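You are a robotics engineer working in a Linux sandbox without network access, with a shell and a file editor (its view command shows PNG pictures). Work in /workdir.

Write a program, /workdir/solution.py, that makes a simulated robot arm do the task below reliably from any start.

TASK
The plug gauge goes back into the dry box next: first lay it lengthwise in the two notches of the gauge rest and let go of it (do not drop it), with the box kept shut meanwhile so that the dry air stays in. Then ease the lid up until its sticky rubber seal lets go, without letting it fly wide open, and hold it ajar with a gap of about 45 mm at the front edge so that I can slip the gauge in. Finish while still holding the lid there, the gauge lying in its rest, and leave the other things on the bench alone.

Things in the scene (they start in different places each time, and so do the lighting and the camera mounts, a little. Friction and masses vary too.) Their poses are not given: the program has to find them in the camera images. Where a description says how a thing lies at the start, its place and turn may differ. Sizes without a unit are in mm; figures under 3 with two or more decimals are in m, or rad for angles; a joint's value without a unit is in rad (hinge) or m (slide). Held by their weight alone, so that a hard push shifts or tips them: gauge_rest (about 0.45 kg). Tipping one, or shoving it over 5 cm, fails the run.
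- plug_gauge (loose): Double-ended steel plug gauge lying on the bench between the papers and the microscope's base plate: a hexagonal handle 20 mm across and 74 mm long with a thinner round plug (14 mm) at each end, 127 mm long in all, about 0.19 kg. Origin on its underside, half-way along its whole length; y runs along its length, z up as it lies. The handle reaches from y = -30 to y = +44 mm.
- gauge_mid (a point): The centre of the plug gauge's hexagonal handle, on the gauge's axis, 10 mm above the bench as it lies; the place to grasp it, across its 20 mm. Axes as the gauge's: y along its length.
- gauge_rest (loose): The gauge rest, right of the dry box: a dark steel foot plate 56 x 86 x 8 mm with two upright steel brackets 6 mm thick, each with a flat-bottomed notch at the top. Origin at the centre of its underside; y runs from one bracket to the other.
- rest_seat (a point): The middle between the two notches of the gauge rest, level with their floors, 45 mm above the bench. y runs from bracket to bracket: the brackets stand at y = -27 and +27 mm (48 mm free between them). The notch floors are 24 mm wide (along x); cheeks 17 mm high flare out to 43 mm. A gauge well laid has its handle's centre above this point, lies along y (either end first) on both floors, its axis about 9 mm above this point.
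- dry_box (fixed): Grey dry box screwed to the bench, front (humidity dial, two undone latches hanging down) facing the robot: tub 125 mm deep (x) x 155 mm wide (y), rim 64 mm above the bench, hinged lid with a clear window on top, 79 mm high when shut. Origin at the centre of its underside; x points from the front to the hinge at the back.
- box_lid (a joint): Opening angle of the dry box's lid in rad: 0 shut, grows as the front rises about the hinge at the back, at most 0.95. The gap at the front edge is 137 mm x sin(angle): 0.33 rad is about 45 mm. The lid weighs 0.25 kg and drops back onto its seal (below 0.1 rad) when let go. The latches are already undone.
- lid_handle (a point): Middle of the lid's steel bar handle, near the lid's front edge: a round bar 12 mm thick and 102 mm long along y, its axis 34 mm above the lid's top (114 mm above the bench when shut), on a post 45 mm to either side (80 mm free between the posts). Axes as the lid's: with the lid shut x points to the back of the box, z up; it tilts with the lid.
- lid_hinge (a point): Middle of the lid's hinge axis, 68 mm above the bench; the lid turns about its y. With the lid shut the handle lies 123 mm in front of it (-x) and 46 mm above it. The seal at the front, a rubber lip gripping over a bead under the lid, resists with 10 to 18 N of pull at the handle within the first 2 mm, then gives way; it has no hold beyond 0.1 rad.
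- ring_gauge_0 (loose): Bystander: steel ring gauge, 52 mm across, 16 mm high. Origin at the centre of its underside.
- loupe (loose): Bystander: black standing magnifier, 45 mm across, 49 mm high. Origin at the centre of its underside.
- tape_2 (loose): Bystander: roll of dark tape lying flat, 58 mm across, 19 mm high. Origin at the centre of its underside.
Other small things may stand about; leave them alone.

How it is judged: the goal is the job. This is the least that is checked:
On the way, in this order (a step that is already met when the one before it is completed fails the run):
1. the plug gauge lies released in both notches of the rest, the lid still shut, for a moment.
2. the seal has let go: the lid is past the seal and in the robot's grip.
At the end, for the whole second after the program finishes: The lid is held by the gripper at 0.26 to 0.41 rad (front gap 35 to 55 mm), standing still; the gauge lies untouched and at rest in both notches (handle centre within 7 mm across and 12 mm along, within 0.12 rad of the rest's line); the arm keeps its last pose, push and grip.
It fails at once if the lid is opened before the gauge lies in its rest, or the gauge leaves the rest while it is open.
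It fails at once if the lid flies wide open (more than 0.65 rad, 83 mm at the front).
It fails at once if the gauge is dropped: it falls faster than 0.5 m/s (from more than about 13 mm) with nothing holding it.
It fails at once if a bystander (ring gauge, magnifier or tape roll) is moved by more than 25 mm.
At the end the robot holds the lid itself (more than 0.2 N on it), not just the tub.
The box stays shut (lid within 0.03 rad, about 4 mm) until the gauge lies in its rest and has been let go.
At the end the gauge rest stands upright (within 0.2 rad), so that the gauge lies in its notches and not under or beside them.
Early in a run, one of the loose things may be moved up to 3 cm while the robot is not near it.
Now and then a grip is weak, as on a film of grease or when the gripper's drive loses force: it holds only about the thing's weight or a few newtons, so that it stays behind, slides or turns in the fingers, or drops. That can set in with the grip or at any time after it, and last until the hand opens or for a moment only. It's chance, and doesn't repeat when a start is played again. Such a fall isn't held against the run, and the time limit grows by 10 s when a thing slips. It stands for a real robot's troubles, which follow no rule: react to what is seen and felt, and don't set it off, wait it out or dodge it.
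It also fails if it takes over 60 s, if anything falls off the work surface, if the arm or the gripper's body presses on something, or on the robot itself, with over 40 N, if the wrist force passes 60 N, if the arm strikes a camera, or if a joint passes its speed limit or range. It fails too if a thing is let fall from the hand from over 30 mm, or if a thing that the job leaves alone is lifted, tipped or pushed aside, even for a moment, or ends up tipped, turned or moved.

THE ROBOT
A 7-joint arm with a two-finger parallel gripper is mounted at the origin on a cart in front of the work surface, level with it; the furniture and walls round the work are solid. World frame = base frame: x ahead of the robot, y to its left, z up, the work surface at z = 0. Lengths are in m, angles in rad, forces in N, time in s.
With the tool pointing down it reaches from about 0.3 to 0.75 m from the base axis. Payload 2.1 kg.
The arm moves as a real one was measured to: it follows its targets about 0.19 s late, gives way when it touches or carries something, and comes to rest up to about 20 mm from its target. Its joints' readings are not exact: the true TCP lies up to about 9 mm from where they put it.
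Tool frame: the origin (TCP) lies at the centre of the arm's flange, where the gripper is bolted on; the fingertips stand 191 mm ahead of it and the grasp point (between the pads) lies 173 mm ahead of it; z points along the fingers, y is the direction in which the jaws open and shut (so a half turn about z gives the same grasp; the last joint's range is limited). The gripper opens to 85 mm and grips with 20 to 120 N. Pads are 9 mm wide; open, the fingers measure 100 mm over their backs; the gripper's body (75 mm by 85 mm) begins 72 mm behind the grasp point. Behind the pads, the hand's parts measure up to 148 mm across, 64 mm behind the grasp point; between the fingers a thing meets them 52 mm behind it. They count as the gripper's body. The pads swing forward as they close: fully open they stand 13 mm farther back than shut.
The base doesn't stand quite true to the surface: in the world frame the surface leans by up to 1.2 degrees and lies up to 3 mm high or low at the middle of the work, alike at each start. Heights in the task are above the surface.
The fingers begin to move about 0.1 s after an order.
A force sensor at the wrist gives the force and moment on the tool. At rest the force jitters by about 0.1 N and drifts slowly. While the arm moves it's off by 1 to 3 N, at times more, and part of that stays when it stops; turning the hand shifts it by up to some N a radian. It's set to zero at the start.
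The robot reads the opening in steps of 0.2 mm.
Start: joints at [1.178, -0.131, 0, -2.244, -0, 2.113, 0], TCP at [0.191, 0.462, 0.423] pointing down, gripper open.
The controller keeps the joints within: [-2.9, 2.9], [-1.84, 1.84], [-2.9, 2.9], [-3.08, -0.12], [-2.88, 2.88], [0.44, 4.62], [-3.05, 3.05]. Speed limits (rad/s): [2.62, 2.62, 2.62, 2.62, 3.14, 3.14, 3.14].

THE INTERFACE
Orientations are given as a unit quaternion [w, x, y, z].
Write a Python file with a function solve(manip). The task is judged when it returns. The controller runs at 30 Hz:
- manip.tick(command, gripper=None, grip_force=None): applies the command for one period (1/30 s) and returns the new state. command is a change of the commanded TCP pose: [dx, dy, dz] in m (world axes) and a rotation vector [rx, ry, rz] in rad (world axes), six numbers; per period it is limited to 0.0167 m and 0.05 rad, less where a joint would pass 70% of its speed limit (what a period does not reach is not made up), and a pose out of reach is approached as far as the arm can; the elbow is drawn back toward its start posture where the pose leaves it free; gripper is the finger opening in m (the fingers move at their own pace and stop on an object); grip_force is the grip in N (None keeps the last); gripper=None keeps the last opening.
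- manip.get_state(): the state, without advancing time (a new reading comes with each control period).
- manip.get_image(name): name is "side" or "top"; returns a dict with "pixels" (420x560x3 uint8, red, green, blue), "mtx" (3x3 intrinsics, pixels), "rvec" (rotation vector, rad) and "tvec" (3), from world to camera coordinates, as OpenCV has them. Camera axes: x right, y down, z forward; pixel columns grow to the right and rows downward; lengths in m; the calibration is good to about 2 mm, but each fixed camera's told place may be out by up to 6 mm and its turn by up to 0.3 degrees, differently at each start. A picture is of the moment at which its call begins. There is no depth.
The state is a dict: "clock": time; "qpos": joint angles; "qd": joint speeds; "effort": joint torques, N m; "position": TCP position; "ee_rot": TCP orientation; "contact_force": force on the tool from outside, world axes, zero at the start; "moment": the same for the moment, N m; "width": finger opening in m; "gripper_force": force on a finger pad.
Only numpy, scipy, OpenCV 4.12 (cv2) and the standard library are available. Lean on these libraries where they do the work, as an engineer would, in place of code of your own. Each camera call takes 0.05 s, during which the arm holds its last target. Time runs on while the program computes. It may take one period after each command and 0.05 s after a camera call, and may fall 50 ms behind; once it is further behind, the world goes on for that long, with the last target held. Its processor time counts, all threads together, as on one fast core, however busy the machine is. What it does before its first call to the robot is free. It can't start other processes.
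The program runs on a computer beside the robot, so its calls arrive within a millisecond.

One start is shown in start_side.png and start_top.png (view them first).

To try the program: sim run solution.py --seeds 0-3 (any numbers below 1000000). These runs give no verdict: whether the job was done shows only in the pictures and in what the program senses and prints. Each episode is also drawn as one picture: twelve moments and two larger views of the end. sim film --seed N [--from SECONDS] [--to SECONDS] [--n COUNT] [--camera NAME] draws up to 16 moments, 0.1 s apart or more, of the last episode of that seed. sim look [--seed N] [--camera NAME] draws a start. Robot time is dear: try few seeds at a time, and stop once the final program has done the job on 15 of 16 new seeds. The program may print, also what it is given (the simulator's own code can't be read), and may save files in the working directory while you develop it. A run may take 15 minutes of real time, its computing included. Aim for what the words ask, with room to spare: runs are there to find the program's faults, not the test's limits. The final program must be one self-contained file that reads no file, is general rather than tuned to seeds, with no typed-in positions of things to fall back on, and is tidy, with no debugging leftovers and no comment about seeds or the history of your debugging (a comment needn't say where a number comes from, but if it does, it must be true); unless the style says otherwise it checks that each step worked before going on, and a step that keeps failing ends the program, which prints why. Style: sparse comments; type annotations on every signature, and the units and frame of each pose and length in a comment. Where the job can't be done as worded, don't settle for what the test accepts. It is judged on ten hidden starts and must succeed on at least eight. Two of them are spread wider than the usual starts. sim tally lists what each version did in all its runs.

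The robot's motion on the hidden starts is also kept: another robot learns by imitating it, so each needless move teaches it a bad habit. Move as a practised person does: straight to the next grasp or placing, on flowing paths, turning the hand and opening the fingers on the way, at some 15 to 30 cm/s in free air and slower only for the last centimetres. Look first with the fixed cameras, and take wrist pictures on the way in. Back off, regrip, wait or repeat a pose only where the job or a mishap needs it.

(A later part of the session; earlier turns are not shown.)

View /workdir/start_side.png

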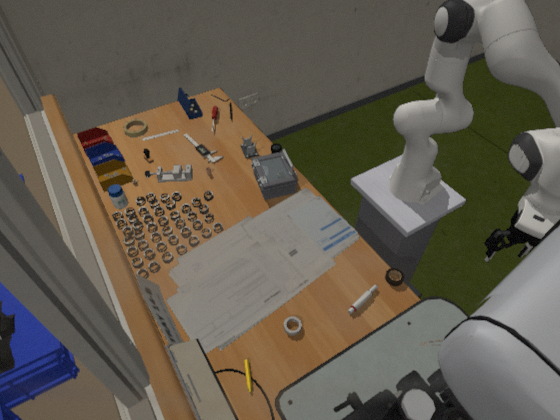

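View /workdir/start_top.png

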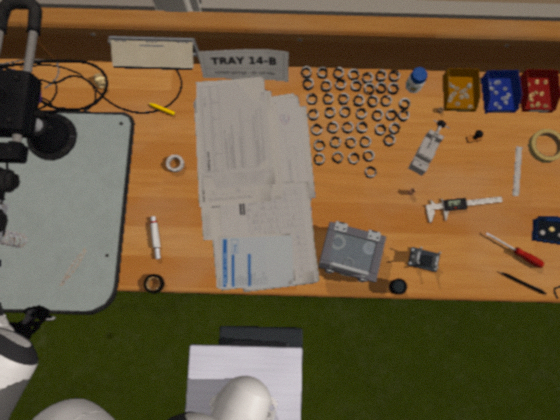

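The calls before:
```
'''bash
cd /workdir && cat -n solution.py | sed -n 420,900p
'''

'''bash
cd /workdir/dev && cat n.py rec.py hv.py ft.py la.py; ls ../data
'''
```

```text
   420	        self.planned = [(self.clock, pose)]
   421	
   422	    def lead(self, acceleration: Array, error: Array) -> Array:
   423	        """Flange twist (m, rad, world axes) by which the command must lead to drive the plan."""
   424	        slopes, motion = jacobian(self.state["qpos"]), flange_motion(self.plan)
   425	        to_joints = np.linalg.pinv(slopes)
   426	        spring, damper, mass = (np.diag(joints) + slopes.T @ np.diag(flange) @ slopes
   427	                                for joints, flange in (SPRING, DAMPER, MASS))
   428	        speeds = self.state["qd"] + to_joints @ (motion @ self.rate - slopes @ self.state["qd"])
   429	        torque = (damper @ speeds + mass @ to_joints @ motion @ acceleration + self.load * slopes[2]
   430	                  + FRICTION * np.tanh((speeds + 2 * to_joints @ motion @ error) / 0.015))
   431	        return slopes @ np.linalg.solve(spring, torque)
   432	
   433	    def span(self) -> float:
   434	        """Time (s) that the next command has to cover."""
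   435	        return min(self.manip.get_state()["clock"] + PERIOD - self.planned[-1][0], 0.15)
   436	
   437	    def step(self, target: Pose, learn: Array | float = 1.0) -> None:
   438	        """One period towards a pose; learn (a factor or 6x6 projector) selects what is corrected."""
   439	        span, before = self.span(), self.rate
   440	        for share in np.linspace(0.05, 0.95, 10):
   441	            goal = self.target + share * (target - self.target)
   442	            self.rate = self.rate + span / 10 * SMOOTHING * (SMOOTHING * (goal - self.plan) - 2 * self.rate)
   443	            self.plan = self.plan + span / 10 * self.rate
   444	        self.target = target
   445	        self.planned = self.planned[-6:] + [(self.manip.get_state()["clock"] + PERIOD, self.plan)]
   446	        times, plans = zip(*self.planned)
   447	        expected = np.array([np.interp(self.clock - DELAY, times, axis) for axis in np.transpose(plans)])
   448	        error = np.dot(learn, expected - self.pose)
   449	        pace = np.linalg.norm(self.rate * [1, 1, 1, 0.15, 0.15, 0.15])
   450	        self.trim = np.clip(self.trim + 3 * PERIOD / (1 + (pace / 0.15) ** 2) * error, -TRIM_LIMIT, TRIM_LIMIT)
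   451	
   452	        wanted, lead = self.plan + self.trim, self.lead((self.rate - before) / span, error)
   453	        shift = offset(wanted, FLANGE)[:3] + lead[:3] - self.sent[0]
   454	        turn = (Rotation.from_rotvec(lead[3:]) * turn_of(wanted) * self.sent[1].inv()).as_rotvec()
   455	        shift /= max(1, np.linalg.norm(shift) / 0.0165)
   456	        turn /= max(1, np.linalg.norm(turn) / 0.0495)
   457	        self.sent = (self.sent[0] + shift, Rotation.from_rotvec(turn) * self.sent[1])
   458	        self.read(self.manip.tick(np.r_[shift, turn], self.opening, self.grip))
   459	
   460	    def travel(self, corners: list[Pose], creep: float = 0.0) -> Iterator[None]:
   461	        """Follow a path through to its last pose, yielding after each period."""
   462	        times, poses = timed_path([self.target, *corners], creep)
   463	        self.nudge, eased, now = np.zeros(6), np.zeros((2, 6)), 0.0
   464	        while now < times[-1] or abs(eased[1] - self.nudge).max() > 0.001:
   465	            now += self.span() if now else PERIOD
   466	            eased += 0.3 * (np.array([self.nudge, eased[0]]) - eased)
   467	            self.step(np.array([np.interp(now, times, axis) for axis in poses.T]) + eased[1])
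   468	            yield
   469	            if np.linalg.norm(self.new_force()) > 15 and now > 0.5:
   470	                self.restart_from(self.pose)
   471	                raise Mishap("the hand ran into something")
   472	
   473	    def move(self, corners: list[Pose]) -> None:
   474	        for _ in self.travel(corners):
   475	            pass
   476	
   477	    def wait_for(self, done: Callable[[], bool], limit: float, learn: Array | float = 1.0) -> None:
   478	        """Hold the target until something is so, at most for a limit (s)."""
   479	        end = self.clock + limit
   480	        while not done() and self.clock < end:
   481	            self.step(self.target, learn)
   482	
   483	    def close(self, grip: float) -> None:
   484	        """Close the fingers with a grip (N) until they stop."""
   485	        self.opening, self.grip = 0.0, grip
   486	        widths = [self.width]
   487	        while len(widths) < 30 and not (len(widths) > 6 and widths[-3] - self.width < 0.0005):
   488	            self.step(self.target, 0.0)
   489	            widths.append(self.width)
   490	
   491	    def release(self, opening: float) -> None:
   492	        """Open to an opening (m) and return once the fingers are clear."""
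   493	        self.opening, self.load = opening, OWN_LOAD
   494	        self.wait_for(lambda: self.width > CLEAR, 0.8, 0.0)
   495	        self.restart_from(at_height(self.target, self.pose[2]))
   496	
   497	
   498	# ---------------------------------------------------------------- the job
   499	
   500	ATTEMPTS = 4
   501	REACH, LEFT_LIMIT = 0.79, 0.42  # m from the base; m of world y, beyond which the microscope looms
   502	PILE = 0.014  # m, the most that the papers raise a thing
   503	GAUGE_OPENING, HANDLE_OPENING = 0.054, 0.046  # m
   504	TIP_OPEN, TIP_SHUT = 0.014, 0.018  # m below the grasp point, at GAUGE_OPENING and on the gauge
   505	BENCH_RISE = 0.003  # m that the leaning bench gains per m along the world's y
   506	OVER_BOX = 0.175  # m above the bench, for the grasp point
   507	BITE = 0.004  # m that the grasp point goes below the handle's axis
   508	LEVER = 0.131  # m from the hinge to the handle
   509	AJAR = 0.335  # rad
   510	
   511	
   512	def grasp_yaw(gauge: Pose) -> float:
   513	    """The yaw (rad) from which the carry will show the gauge broadside to the side camera."""
   514	    return nearest_half_turn(gauge[3], np.arctan2(gauge[1], gauge[0]) + 1.6)
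   515	
   516	
   517	class Job:
   518	    """Poses of things are in the world frame as the side camera sees it, with the bench at z = 0."""
   519	
   520	    def __init__(self, manip: Any) -> None:
   521	        self.arm = Arm(manip)
   522	        self.to_arm = np.zeros(6)  # Pose step from the side camera's world frame to the joints'
   523	        self.top_to_side = np.zeros(6)  # Pose step from the top camera's world frame to the side's
   524	        self.held = np.zeros(6)  # the gauge's Pose in the hand frame
   525	        self.box = self.rest = self.gauge = self.free_spot = np.zeros(6)
   526	        self.eye = np.zeros(3)  # the side camera's place (m)
   527	        self.bench_felt = False
   528	
   529	    # Looking
   530	
   531	    def survey(self) -> None:
   532	        top, side = self.arm.look("top"), self.arm.look("side")
   533	        box = search(View(top.image, halved=True), BOX, BOX_LOOK, 0.5 * X - 0.15 * Y, (0.2, 0.4),
   534	                     np.arange(-0.8, 0.81, 0.1))
   535	        box, quality = fit(top, BOX, box)
   536	        if quality < 0.6:
   537	            raise Mishap("the dry box is not to be seen")
   538	        self.eye = side.eye
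   539	        self.box = fit(side, BOX, box, SLIDE, rounds=3)[0]
   540	        self.top_to_side = self.box - box
   541	        rest = search(top, REST, REST_LOOK, box * (X + Y) - 0.25 * Y, (0.17, 0.13), np.arange(-1.5, 1.6, 0.2))
   542	        if not self.fit_rest(top, side, rest + self.top_to_side):
   543	            raise Mishap("the gauge rest is not to be seen")
   544	        self.find_gauge(top, side, np.zeros(6), REACH + RING_Y)
   545	
   546	    def fit_rest(self, top: View, side: View, guess: Pose, hidden_by: Model | None = None) -> bool:
   547	        rest, quality = fit(top, REST, guess - self.top_to_side, hidden_by=hidden_by)
   548	        if quality < 0.7:
   549	            return False
   550	        rest = rest + self.top_to_side
   551	        seen = fit(side, REST, rest, SLIDE, posed(BOX, self.box) + (hidden_by or []), rounds=1)[0]
   552	        self.rest = rest + 0.7 * np.clip(seen - rest, -0.005, 0.005)
   553	        self.rest[3] = nearest_half_turn(self.rest[3], 0)
   554	        return True
   555	
   556	    def on_support(self, view: View, gauge: Pose, to_side: Pose) -> Pose:
   557	        """A gauge seen as if on the bench, lifted along its sight line if that meets the lid or rest."""
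   558	        pixel = view.project(gauge[:3])
   559	        for base, z, reach in ((self.box, LID_CORNER[2] + AXIS_HEIGHT, LID_CORNER[:2]),
   560	                               (self.rest, SEATED[2], (0.014, 0.03))):
   561	            raised = np.r_[view.on_plane(pixel, z), gauge[3:]]
   562	            if np.all(abs(within(base, raised + to_side)[:2]) < reach):
   563	                return raised
   564	        return gauge
   565	
   566	    def find_gauge(self, top: View, side: View, near: Pose, reach: float, pile: float = 0.0) -> None:
   567	        """Look within a reach (m) of a pose; the gauge may lie on a pile up to so high (m)."""
   568	        best = 0.0
   569	        views = ((side, np.zeros(6)), (top, self.top_to_side))
   570	        for (view, to_side), (other, other_to_side) in (views, views[::-1]):
   571	            for guess in gauge_guesses(view, at_height(near, AXIS_HEIGHT), reach):
   572	                gauge, quality = fit(view, GAUGE, self.on_support(view, guess, to_side))
   573	                if not shows_ring(view, gauge) or np.hypot(*gauge[:2]) > REACH or gauge[1] > LEFT_LIMIT:
   574	                    continue
   575	                gauge = gauge + to_side
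   576	                second, support = fit(other, GAUGE, gauge - other_to_side)
   577	                if shows_ring(other, second) and apart(second + other_to_side, gauge) < 0.015 + pile:
   578	                    quality += support
   579	                    gauge = triangulated(view, gauge, other, second + other_to_side,
   580	                                         pile if gauge[2] < 2 * AXIS_HEIGHT else 0.0)
   581	                if quality > best:
   582	                    best, self.gauge = quality, gauge
   583	                if best > 1.2:
   584	                    return
   585	        if best < 0.6:
   586	            raise Mishap("the gauge is not to be seen within reach")
   587	
   588	    def sight_hand(self) -> tuple[View, Pose, Pose]:
   589	        """A side picture, the closed hand's pose in it and the Pose step from that to its reading."""
   590	        reading, side = self.arm.pose, self.arm.look("side")
   591	        guess = reading - self.to_arm
   592	        hand, quality = fit(side, HAND, guess, SLIDE, posed(WRIST, guess))
   593	        if quality < 0.45 or apart(hand, guess) > 0.025:
   594	            hand = guess
   595	        return side, hand, reading - hand
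   596	
   597	    def is_seated(self, gauge: Pose, leeway: float = 0.009) -> bool:
   598	        """Whether the gauge lies in both notches, within a leeway (m) along the rest."""
   599	        across, along, up = within(offset(self.rest, SEATED), gauge)
   600	        askew = nearest_half_turn(gauge[3] - self.rest[3], 0)
   601	        return bool(abs(across) < 0.007 and abs(along) < leeway and abs(up) < 0.01 and abs(askew) < 0.11)
   602	
   603	    def watch_gauge(self, goal: Pose) -> Iterator[None]:
   604	        """On the way in, follow the gauge if it has been moved."""
   605	        arm, first = self.arm, self.gauge
   606	        for distance in (0.2, 0.06):
   607	            while apart(arm.pose, goal + arm.nudge) > distance:
   608	                yield
   609	            side = arm.look("side")
   610	            guesses = gauge_guesses(side, first, 0.085)
   611	            yield
   612	            if guesses and apart(guesses[0], self.gauge) > 0.007:
   613	                gauge, quality = fit(side, GAUGE, guesses[0])
   614	                if quality > 0.6 and shows_ring(side, gauge):
   615	                    self.gauge = gauge
   616	                    arm.nudge = (gauge - first) * (X + Y) + nearest_half_turn(gauge[3] - first[3], 0) * YAW
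   617	
   618	    def watch_rest(self) -> Iterator[None]:
   619	        """Before the arm hides the rest, see whether it has been moved."""
   620	        arm = self.arm
   621	        while apart(arm.pose, self.rest) > 0.42:
   622	            yield
   623	        top = arm.look("top")
   624	        rest = self.top_to_side + search(top, REST, REST_LOOK, self.rest - self.top_to_side, (0.04, 0.04),
   625	                                         np.arange(-0.3, 0.31, 0.15))
   626	        yield
   627	        if apart(rest, self.rest) > 0.006 or abs(rest[3] - self.rest[3]) > 0.12:
   628	            self.fit_rest(top, arm.look("side"), rest)
   629	
   630	    def watch_grasp(self) -> Iterator[None]:
   631	        """As the gauge turns broadside to the side camera, see how it sits between the fingers."""
   632	        arm = self.arm
   633	        lifted = arm.pose[2] + 0.04
   634	        while arm.pose[2] < lifted or arm.pose[3] > np.arctan2(*(self.eye - arm.pose[:3])[1::-1]) + 0.1:
   635	            yield
   636	        side, hand, _ = self.sight_hand()
   637	        yield
   638	        end = np.cos(self.held[3])
   639	        ring = ring_in_hand(side, hand, end)
   640	        if ring is None:
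   641	            self.held[5] = np.pi / 2
   642	            raise Mishap("the gauge has turned in the fingers")
   643	        out, up = abs(ring[1]), ring[2] - self.held[2]
   644	        self.held[1] = end * (np.hypot(out, up) - RING_Y)
   645	        self.held[5] = np.arctan2(up, out)
   646	        if abs(self.held[5]) > 0.3 or abs(self.held[1]) > 0.016:
   647	            raise Mishap("the gauge sits badly between the fingers")
   648	
   649	    def watch_hand(self) -> Iterator[None]:
   650	        """Above the rest, cancel the camera's and the joints' errors by looking at the hand."""
   651	        arm = self.arm
   652	        for height in (0.16, 0.12):
   653	            while apart(arm.pose, self.rest + self.to_arm) > 0.06 or arm.pose[2] > height:
   654	                yield
   655	            self.to_arm = self.sight_hand()[2]
   656	            yield
   657	
   658	    # The gauge
   659	
   660	    def feel_support(self, corners: list[Pose], goal: Pose) -> float:
   661	        """Lower the open fingers round the gauge until they touch; returns their tips' height (m)."""
   662	        arm = self.arm
   663	        watcher = self.watch_gauge(goal)
   664	        for _ in arm.travel(corners + [goal - 0.015 * Z], creep=0.028):
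   665	            if arm.touched():
   666	                break
   667	            next(watcher, None)
   668	        else:
   669	            raise Mishap("the fingers found nothing for the gauge to lie on")
   670	        arm.restart_from(at_height(arm.target, arm.pose[2]))
   671	        early = arm.pose[2] - goal[2] - (0.0 if self.bench_felt else 0.007)
   672	        if early > PILE:
   673	            raise Mishap("a finger came down on something")
   674	        if early < 0.006:
   675	            return arm.pose[2] - TIP_OPEN
   676	        # A fingertip may stand on the papers' edge: draw the fingers in and feel again.
   677	        arm.opening = 0.032
   678	        arm.move([arm.target + 0.005 * Z])
   679	        arm.wait_for(lambda: False, 0.3)
   680	        for _ in arm.travel([arm.target - 0.03 * Z], creep=0.03):
   681	            if arm.touched():
   682	                break
   683	        arm.restart_from(at_height(arm.target, arm.pose[2]))
   684	        return arm.pose[2] - TIP_SHUT
   685	
   686	    def pick(self) -> None:
   687	        arm = self.arm
   688	        support = self.gauge[2] - AXIS_HEIGHT
   689	        if apart(self.gauge, self.rest) > 0.3:
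   690	            self.to_arm[:2] = -0.6 * self.top_to_side[:2]
   691	        goal = at_height(self.gauge, support + TIP_OPEN) + self.to_arm
   692	        goal[3] = grasp_yaw(goal)
   693	        arm.opening = GAUGE_OPENING
   694	        corners = [at_height((arm.target + goal) / 2, max(goal[2] + 0.15, 0.19)), goal + 0.13 * Z, goal + 0.07 * Z]
   695	        if abs(self.gauge[2] - SEATED[2]) < 0.005:
   696	            surface = support + self.to_arm[2]
   697	            arm.move(corners + [goal + 0.005 * Z])
   698	            arm.wait_for(arm.is_still, 0.5)
   699	        else:
   700	            surface = self.feel_support(corners, goal)
   701	            arm.move([at_height(arm.target, surface + TIP_SHUT + 0.002)])
   702	        arm.close(50)
   703	        if not 0.013 < arm.width < 0.026:
   704	            raise Mishap("the fingers did not close on the gauge's handle")
   705	        flipped = np.cos(self.gauge[3] - arm.pose[3]) < 0
   706	        self.held = (surface + AXIS_HEIGHT - arm.pose[2]) * Z + np.pi * flipped * YAW
   707	        arm.load = OWN_LOAD + GAUGE_LOAD
   708	        if not self.bench_felt:
   709	            self.bench_felt, self.free_spot = True, self.gauge
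   710	            self.to_arm[2] = surface - support + BENCH_RISE * (self.rest[1] - self.gauge[1])
   711	
   712	    def seated_pose(self) -> Pose:
   713	        """Where the held gauge shall lie: off centre, or end for end, only to keep things clear."""
   714	        best, most = self.rest, -np.inf
   715	        for turn, shift in product((0, np.pi), (0, -0.002, 0.002, -0.004, 0.004, -0.006)):
   716	            gauge = offset(self.rest, np.add(SEATED, (0, shift, 0))) + (self.held[3] + turn) * YAW
   717	            outline = turn_of(self.box).inv().apply(posed(GAUGE_OUTLINE, gauge)[0][1] - self.box[:3])
   718	            to_box = (abs(outline[:, :2]) - LID_CORNER[:2]).max(1).min()
   719	            to_bracket = 0.017 - abs(shift - np.cos(turn) * self.held[1])
   720	            if min(to_box, to_bracket) > most + 1e-4:
   721	                best, most = gauge, min(to_box, to_bracket)
   722	            if most > 0.005:
   723	                break
   724	        return best
   725	
   726	    def placing_pose(self) -> Pose:
   727	        """The hand's pose, as the joints read it, that lays the held gauge in the rest."""
   728	        return offset(self.seated_pose() - self.held[3] * YAW + self.to_arm, -self.held[:3])
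   729	
   730	    def carry(self) -> None:
   731	        """Take the gauge over the box and lower it until it touches the rest."""
   732	        arm = self.arm
   733	        start, goal = arm.target, self.placing_pose()
   734	        high = OVER_BOX + self.to_arm[2]
   735	        corners, watchers = [start + 0.05 * Z], [self.watch_hand()]
   736	        if apart(start, goal) > 0.45:
   737	            goal[3] = self.rest[3]
   738	            over = start + np.clip((self.box - start)[1] / (goal - start)[1], 0.4, 0.8) * (goal - start)
   739	            over[0] = max(over[0], self.box[0] + 0.06)  # well behind the handle and the bench's edge
   740	            corners += [at_height(start + 0.05 * (over - start), max(start[2] + 0.09, 0.11)),
   741	                        at_height(start + 0.6 * (over - start), high - 0.02), at_height(over, high - 0.01)]
   742	            watchers += [self.watch_rest(), self.watch_grasp()]
   743	        else:
   744	            corners += [at_height(start, high)]
   745	        while not self.lower_along(corners + [at_height(goal, high)], goal, watchers):
   746	            goal, corners = self.placing_pose(), []
   747	
   748	    def lower_along(self, corners: list[Pose], goal: Pose, watchers: list[Iterator[None]]) -> bool:
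   749	        """Come down on a goal pose; False if the gauge has to be turned end for end first."""
   750	        arm = self.arm
   751	        descent = [goal + height * Z for height in (0.075, 0.05, 0.025, -0.015)]
   752	        for _ in arm.travel(corners + descent, creep=0.022):
   753	            if arm.width < 0.011:
   754	                raise Mishap("the gauge slipped out of the fingers")
   755	            if arm.rate[2] < 0 and arm.pose[2] < goal[2] + 0.025 and arm.touched():
   756	                return True
   757	            for watcher in watchers:
   758	                next(watcher, None)
   759	            change = self.placing_pose() - goal
   760	            if abs(change[3]) < np.pi / 2:
   761	                arm.nudge = change
   762	            elif arm.pose[3] < 0.9 or apart(arm.pose, goal) < 0.15:
   763	                return False
   764	        raise Mishap("the gauge did not meet the rest")
   765	
   766	    def seat(self) -> None:
   767	        """Let the notches guide the gauge down onto their floors, then let go."""
   768	        arm = self.arm
   769	        free, lowest = arm.usual_force(), self.placing_pose()[2]
   770	        across = np.r_[turn_of(self.rest).apply([1, 0, 0]), 0, 0, 0]
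   771	        arm.grip = 20
   772	        start = arm.clock
   773	        push = arm.force - free
   774	        while push[2] < 1.5 or arm.pose[2] > lowest + (0.004 if arm.clock < start + 0.8 else 0.008):
   775	            if arm.clock > start + 2.5 or arm.pose[2] < lowest - 0.015:
   776	                arm.grip = 50
   777	                arm.restart_from(arm.pose)
   778	                raise Mishap("the gauge does not go into the notches")
   779	            aside = np.clip(0.0003 * push @ across[:3], -0.0007, 0.0007)
   780	            arm.step(arm.target + aside * across - np.clip(0.0003 * (6 - push[2]), -0.001, 0.0007) * Z, 0.0)
   781	            push = arm.force - free
   782	        self.gauge = self.seated_pose()
   783	        arm.release(HANDLE_OPENING)
   784	        if arm.width < CLEAR:
   785	            arm.close(50)
   786	            arm.load = OWN_LOAD + GAUGE_LOAD
   787	            raise Mishap("the rest keeps the fingers from opening")
   788	
   789	    def put_down(self) -> None:
   790	        """Lay a badly held gauge back on the bench, pressing it level."""
   791	        arm = self.arm
   792	        goal = at_height(self.free_spot, TIP_SHUT) + self.to_arm
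   793	        goal[3] = grasp_yaw(goal)
   794	        for _ in arm.travel([at_height(arm.target, 0.22), at_height(goal, 0.2), at_height(goal, 0.11)]):
   795	            if arm.width < 0.011:
   796	                return
   797	        arm.wait_for(arm.is_still, 0.5)
   798	        arm.grip, free = 20, arm.force
   799	        upper_end = np.sign(self.held[5]) * np.cos(self.held[3]) * np.r_[turn_of(goal).apply([0, 1, 0]), 0, 0, 0]
   800	        while arm.force[2] - free[2] < 7 and arm.target[2] > goal[2] - 0.02:
   801	            # Once the lower end stands on the bench, the hand arcs down about it.
   802	            slope = np.arcsin(np.clip((arm.pose[2] - goal[2]) / 0.065, 0, 0.9)) * (arm.force[2] - free[2] > 2)
   803	            arm.step(arm.target + 0.035 * PERIOD * (np.sin(slope) * upper_end - np.cos(slope) * Z), 0.0)
   804	
   805	    def look_again(self) -> None:
   806	        """Draw the hand out of the cameras' way and find the gauge and the rest anew."""
   807	        arm = self.arm
   808	        if arm.load > OWN_LOAD and arm.width > 0.011:
   809	            self.put_down()
   810	        arm.release(GAUGE_OPENING)
   811	        lost_at = arm.pose
   812	        bearing = np.arctan2(arm.pose[1], arm.pose[0])
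   813	        bearing += 0.4 if bearing < 0.2 else -0.4
   814	        aside = np.array([0.36 * np.cos(bearing), 0.36 * np.sin(bearing), 0.24, arm.target[3], 0, 0])
   815	        arm.move([at_height(arm.target, max(arm.target[2], 0.2)), aside])
   816	        top, side = arm.look("top"), arm.look("side")
   817	        self.find_gauge(top, side, lost_at, 0.4, PILE)
   818	        self.fit_rest(top, side, self.rest, posed(GAUGE, self.gauge))
   819	
   820	    # The lid
   821	
   822	    def reach_handle(self, angle: float, check_gauge: bool = False) -> None:
   823	        """Bring the open fingers round the handle of the lid standing at an angle (rad)."""
   824	        arm = self.arm
   825	        goal = swung(offset(self.box, HANDLE) - BITE * Z, offset(self.box, HINGE), angle) + self.to_arm
   826	        arm.opening = HANDLE_OPENING
   827	        high = max(OVER_BOX + self.to_arm[2], arm.target[2])
   828	        corners = [goal + 0.035 * Z, goal]
   829	        if apart(goal, arm.target) > 0.04:
   830	            corners = [at_height(arm.target, max(high - 0.06, arm.target[2])), at_height(arm.target, high),
   831	                       at_height(goal, high)] + corners
   832	        for _ in arm.travel(corners, creep=0.001):
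   833	            if check_gauge and arm.pose[2] > 0.15:
   834	                check_gauge = False
   835	                self.check_gauge_seated()
   836	            if arm.new_force()[2] > 6 and arm.rate[2] < 0:
   837	                arm.restart_from(arm.pose)
   838	                raise Mishap("a finger came down on the handle")
   839	        arm.wait_for(lambda: np.linalg.norm((arm.pose - goal)[:3]) < 0.004, 0.5)
   840	
   841	    def check_gauge_seated(self) -> None:
   842	        side = self.arm.look("side")
   843	        gauge, quality = fit(side, GAUGE, self.gauge, hidden_by=posed(BOX, self.box))
   844	        if quality < 0.4 or not shows_ring(side, gauge) or not self.is_seated(gauge, 0.012):
   845	            raise Mishap("the gauge does not seem to lie in both notches")
   846	
   847	    def check_handle_held(self) -> None:
   848	        if not 0.005 < self.arm.width < 0.016:
   849	            raise Mishap("the handle is not between the fingers")
   850	
   851	    def break_seal(self, grasp: Pose, way: Pose, free: Array) -> float:
   852	        """Pull along a way (unit Pose step) until the lid has given 5 mm; returns the rise (m)."""
   853	        arm = self.arm
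   854	        pull, rise = 0.0, 0.0
   855	        while rise < 0.005:
   856	            if np.linalg.norm(arm.force - free) > 32 or pull > 0.05:
   857	                raise Mishap("the seal does not let go")
   858	            pull += 0.035 * PERIOD
   859	            arm.step(grasp + pull * way + rise / LEVER * TILT, 0.0)
   860	            self.check_handle_held()
   861	            rise = (arm.pose - grasp) @ way
   862	        return rise
   863	
   864	    def swing_lid(self, hinge: Pose, angle: float) -> list[tuple[float, Pose]]:
   865	        """Turn the hand about the hinge by an angle (rad); returns the forces (N, up) and poses met."""
   866	        arm = self.arm
   867	        start, met = arm.target, []
   868	        way = (swung(start, hinge, angle) - start) * (X + Y + Z)
   869	        way /= np.linalg.norm(way)
   870	        shares = np.linspace(0, 1, round((0.5 + 2.2 * abs(angle)) / PERIOD))
   871	        for share in np.r_[shares + (1 - shares) * shares ** 2, np.ones(45)]:
   872	            arm.step(swung(start, hinge, share * angle), np.outer(way, way))
   873	            self.check_handle_held()
   874	            met.append((arm.force[2], arm.pose))
   875	            if share == 1 and abs((arm.pose - arm.target) @ way) < 0.002:
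   876	                break
   877	        arm.wait_for(arm.is_still, 0.6, 0.0)
   878	        return met
   879	
   880	    def open_lid(self, angle: float) -> None:
   881	        """Grip the handle of the lid standing at an angle (rad) and raise it until it is ajar."""
   882	        arm = self.arm
   883	        free = arm.force
   884	        arm.close(60)
   885	        self.check_handle_held()
   886	        arm.restart_from(arm.pose)
   887	        grasp = arm.pose
   888	        hinge = offset(np.r_[grasp[:3], self.box[3], angle, 0], np.subtract(HINGE, HANDLE) + (0, 0, BITE))
   889	        way = (swung(grasp, hinge, 0.01) - grasp) * (X + Y + Z)
   890	        way /= np.linalg.norm(way)
   891	        risen = self.break_seal(grasp, way, free) / LEVER + 0.03
   892	        arm.trim += 0.2 * ((arm.plan - arm.pose) @ way) * way
   893	        arm.restart_from(swung(grasp, hinge, risen) - (risen - 0.04) * TILT)
   894	        met = self.swing_lid(hinge, AJAR - angle - risen)
   895	
   896	        # The seal pulls hard only on a shut lid, so a late hard pull tells how far the handle slid.
   897	        force, pose = min(met, key=lambda sample: sample[0])
   898	        short = max((pose - grasp) @ way - 0.005, 0) / LEVER if free[2] - force > 9 else 0.0
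   899	        seen = lid_angle(arm.look("side"), self.box, arm.pose - self.to_arm)
   900	        if abs(AJAR - short - seen) > (0.065 if angle == 0 else 0.035):
```

```text
from hv import *
np.set_printoptions(linewidth=250,precision=2,suppress=True)
F=[]
for i in range(2,10):
  log,ims=rec(i);J=ims[-1][4]
  for tag,n,st,im,_ in ims:
    if n=='side' and tag in('survey','open_lid','check_gauge_seated','reach_handle'): F.append((tag=='open_lid',View(im),J['box'],hp(st)-J['to_arm']))
log,ims=pickle.load(open(glob.glob('../data/run_*')[0],'rb'))
b=fit(View(ims[0][3]),BOX,np.array([.46,-.29,0,.04,0,0]),rounds=3)[0]
F.append([(2,View(im),b,hp(st)) for t,n,st,im in ims if n=='side'][-1])
def test(name,tub,lid,region=None):
    o=[]
    for op,v,box,hand in F:
        A=np.arange(0,.55,.015);L=[posed(lid,swung(box,offset(box,HINGE),a)) for a in A];B=[posed(tub,box)+l for l in L]
        R=region and [q for a in(0,.15,.3,.45) for q in posed(region,swung(box,offset(box,HINGE),a))]
        P=Patch(v,B[0]+B[18]+B[-1],posed(HAND+WRIST,hand))
        if R:
            k=(v.draw(R,P.low,P.size)[...,0]<.5);P.backdrop=P.backdrop[k[P.mask]];P.seen=P.seen[k[P.mask]];P.mask&=k
        o.append((op,A[np.argmax([P.quality(b) for b in B])]))
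    o=np.array(o);print(name,o[o[:,0]==1,1],o[-1,1],'shut',o[o[:,0]==0,1].max(),o[o[:,0]==0,1].mean().round(3))
test('base',TUB,LID)
rim=[(5,block((-62,62),(-77,77),(64,)))]
test('rim',TUB+rim,LID)
test('near',TUB+rim,LID,[(0,block((-75,45),(0,90),(55,85)))])
test('nearw',TUB+rim,LID,[(0,block((-55,45),(10,70),(79,)))])
test('side',TUB+rim,[(6,LID[0][1])]+LID[1:])
test('sidenear',TUB+rim,[(6,LID[0][1])]+LID[1:],[(0,block((-75,45),(0,90),(55,85)))])
test('nobar',TUB+rim,LID[:-1])
import sys,pickle,time,numpy as np
sys.dont_write_bytecode=True
sys.path.insert(0,'/workdir')
import solution as S
np.set_printoptions(suppress=True,linewidth=200)
mm=lambda v:' '.join('%.1f'%(1e3*x) for x in np.ravel(v))
class Proxy:
    def __init__(s,m): s.m=m; s.log=[]; s.ims=[]; s.job=None; s.fault=None
    def get_state(s): return s.m.get_state()
    def get_image(s,n):
        st=s.m.get_state(); im=s.m.get_image(n); j=s.job
        s.ims.append((sys._getframe(2).f_code.co_name,n,st,im,{k:v.copy() for k,v in vars(j).items() if isinstance(v,np.ndarray)})); return im
    def tick(s,c,g=None,f=None):
        a=s.job.arm; fr=sys._getframe(1)
        while fr.f_back and not isinstance(fr.f_locals.get('self'),S.Job): fr=fr.f_back
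        tag=fr.f_code.co_name
        if s.fault: g,f=s.fault.before(tag,s.job,g,f)
        st=s.m.tick(c,g,f)
        s.log.append(dict(st,c=c,tag=tag,target=a.target.copy(),expected=np.array(sys._getframe(1).f_locals.get('expected',a.pose)),pose=a.pose.copy(),trim=a.trim.copy()))
        return s.fault.after(st) if s.fault else st
def trace(P):
    J=S.Job;out=[]
    def wrap(o,n,post):
        f=getattr(o,n)
        def g(*a,**k):
            r=f(*a,**k);out.append('%.1f %s %s'%(P.job.arm.clock,n,post(r,*a)));return r
        setattr(o,n,g)
    wrap(J,'survey',lambda r,j:'t=%.2f box %s rest %s gauge %s t2s %s'%(P.get_state()['clock'],mm(j.box[[0,1,3]]),mm(j.rest[[0,1,3]]),mm(j.gauge[[0,1,3]]),mm(j.top_to_side[:2])))
    wrap(J,'pick',lambda r,j:'gauge %s z %s w %s'%(mm(j.gauge[:4]),mm(j.to_arm[2]),mm(j.arm.width)))
    wrap(J,'carry',lambda r,j:'rest %s held %s to_arm %s off %s f %s'%(mm(j.rest[[0,1,3]]),mm(j.held[[1,2,3,5]]),mm(j.to_arm[:3]),mm((j.arm.pose-j.placing_pose())[:4]),j.arm.new_force().round(1)))
    wrap(J,'is_seated',lambda r,j,g,*_:'%s %s %s'%(r,mm(S.within(S.offset(j.rest,S.SEATED),g)),mm(S.nearest_half_turn(g[3]-j.rest[3],0))) if S.apart(g,j.rest)<.1 else '-')
    wrap(J,'look_again',lambda r,j:mm(j.gauge[:4]))
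    wrap(J,'swing_lid',lambda r,j,h,a:'by %.2f tilt %.3f min fz %.1f'%(a,j.arm.pose[4],min(x[0] for x in r)-r[-1][0]))
    wrap(S,'lid_angle',lambda r,*a:'%.2f'%r)
    return out
def solve(m,fault=None):
    p=Proxy(m); p.job=j=S.Job(p); p.fault=fault; out=trace(p)
    try:
        j.survey();j.lay_gauge();j.hold_lid_ajar()
    except S.Mishap as e: print('Stopped',e)
    finally:
        print('\n'.join(o for o in out if not o.endswith(' -')))
        print('end %.1f'%m.get_state()['clock'])
        for _ in range(10): p.tick(np.zeros(6))
        (lambda:(lambda:(p.get_image('side'),p.get_image('top')))())()
        pickle.dump((p.log,p.ims),open('/workdir/data/rec_%d.pkl'%time.time_ns(),'wb'))
import sys;sys.path.insert(0,'/workdir')
from v import *;from solution import *;from ov import *
def rec(i): return pickle.load(open(sorted(glob.glob('/workdir/data/rec_*'))[i],'rb'))
def hp(st):
    t=Rotation.from_quat(st['ee_rot'],scalar_first=True)*TOOL_IN_HAND.inv();return np.r_[st['position']-t.apply(FLANGE),t.as_euler('ZYX')]
if __name__=='__main__':
    T=[]
    for i in map(int,sys.argv[1:]):
      for tag,n,st,im,J in rec(i)[1]:
        if n=='side' and tag in('watch_carry','watch_gauge'):
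            v=View(im);T.append(overlay(v,[],5,36,v.project(hp(st)[:3]) if tag=='watch_carry' else v.project(J['gauge'][:3])))
    save('a',tile(T,4))
from hv import *
T=[]
for i in map(int,sys.argv[1:]):
  log,ims=rec(i);tag,n,st,im,J=ims[-1];v=View(im)
  e=[x for x in ims if x[1]=='top' and x[0] in('watch_carry','watch_rest','survey')][-1]
  r,q=fit(View(e[3]),REST,J['rest']-J['top_to_side']);g=offset(r,SEATED);g[3]=J['gauge'][3]
  X_,Y_=np.meshgrid(np.arange(-30,30,.25),np.arange(-80,80,.25),indexing='ij');P=posed([(0,np.stack([X_,-Y_,0*Y_+57],-1)/1e3)],r)[0][1]
  a=np.dstack([v.sample(np.ascontiguousarray(v.rgb[...,k]),P) for k in range(3)]);a=np.clip(255*(a/200)**.7,0,255).astype(np.uint8)
  s=np.cos(g[3]-r[3])
  for y in(39,56.5,-37,-70.5):c=int((80-s*y)*4);a[:60,c]=a[-60:,c]=(0,255,255)
  cv2.putText(a,str(i)+' %.1f'%(within(r,J['rest']-J['top_to_side'])[1]*1e3),(3,14),0,.5,(0,255,255));T.append(a)
save('a',tile(T,2))
from hv import *
T=[]
for i in map(int,sys.argv[1:]):
  log,ims=rec(i);print(log[-1]['clock'])
  for tag,n,st,im,J in ims:
    if tag=='look_again': v=View(im);T.append(overlay(v,[],5,70,v.project(J['box'][:3]+[0,-.05,.05])))
save('a',tile(T,2))
cap_1799218869553932783.pkl
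cap_1799218871431713818.pkl
cap_1799218943414685553.pkl
cap_1799218943585704169.pkl
cap_1799218947503975326.pkl
cap_1799218948767734801.pkl
cap_1799218968578532103.pkl
cap_1799218970029390994.pkl
cap_1799218979177326747.pkl
cap_1799218982914471862.pkl
cap_1799218988418479858.pkl
cap_1799218989654741468.pkl
o.txt
plant.npy
poses.pkl
rec_1799220126943952613.pkl
rec_1799220131768345382.pkl
rec_1799220385565083050.pkl
rec_1799220386907615850.pkl
rec_1799220403402391977.pkl
rec_1799220761280452103.pkl
rec_1799220765672149334.pkl
rec_1799220787936097876.pkl
rec_1799220833421922672.pkl
rec_1799220845020139123.pkl
rec_1799220873430862400.pkl
rec_1799221223503700041.pkl
rec_1799221615984886693.pkl
rec_1799221871722279258.pkl
rec_1799221980588693830.pkl
rec_1799222167217526497.pkl
rec_1799222184233666226.pkl
rec_1799222281352674538.pkl
rec_1799222284845534048.pkl
rec_1799222287116592910.pkl
rec_1799222342300871703.pkl
rec_1799222362878342507.pkl
rec_1799222365583907504.pkl
rec_1799222381545458747.pkl
rec_1799222461194593896.pkl
run_1799219429780811231.pkl
```

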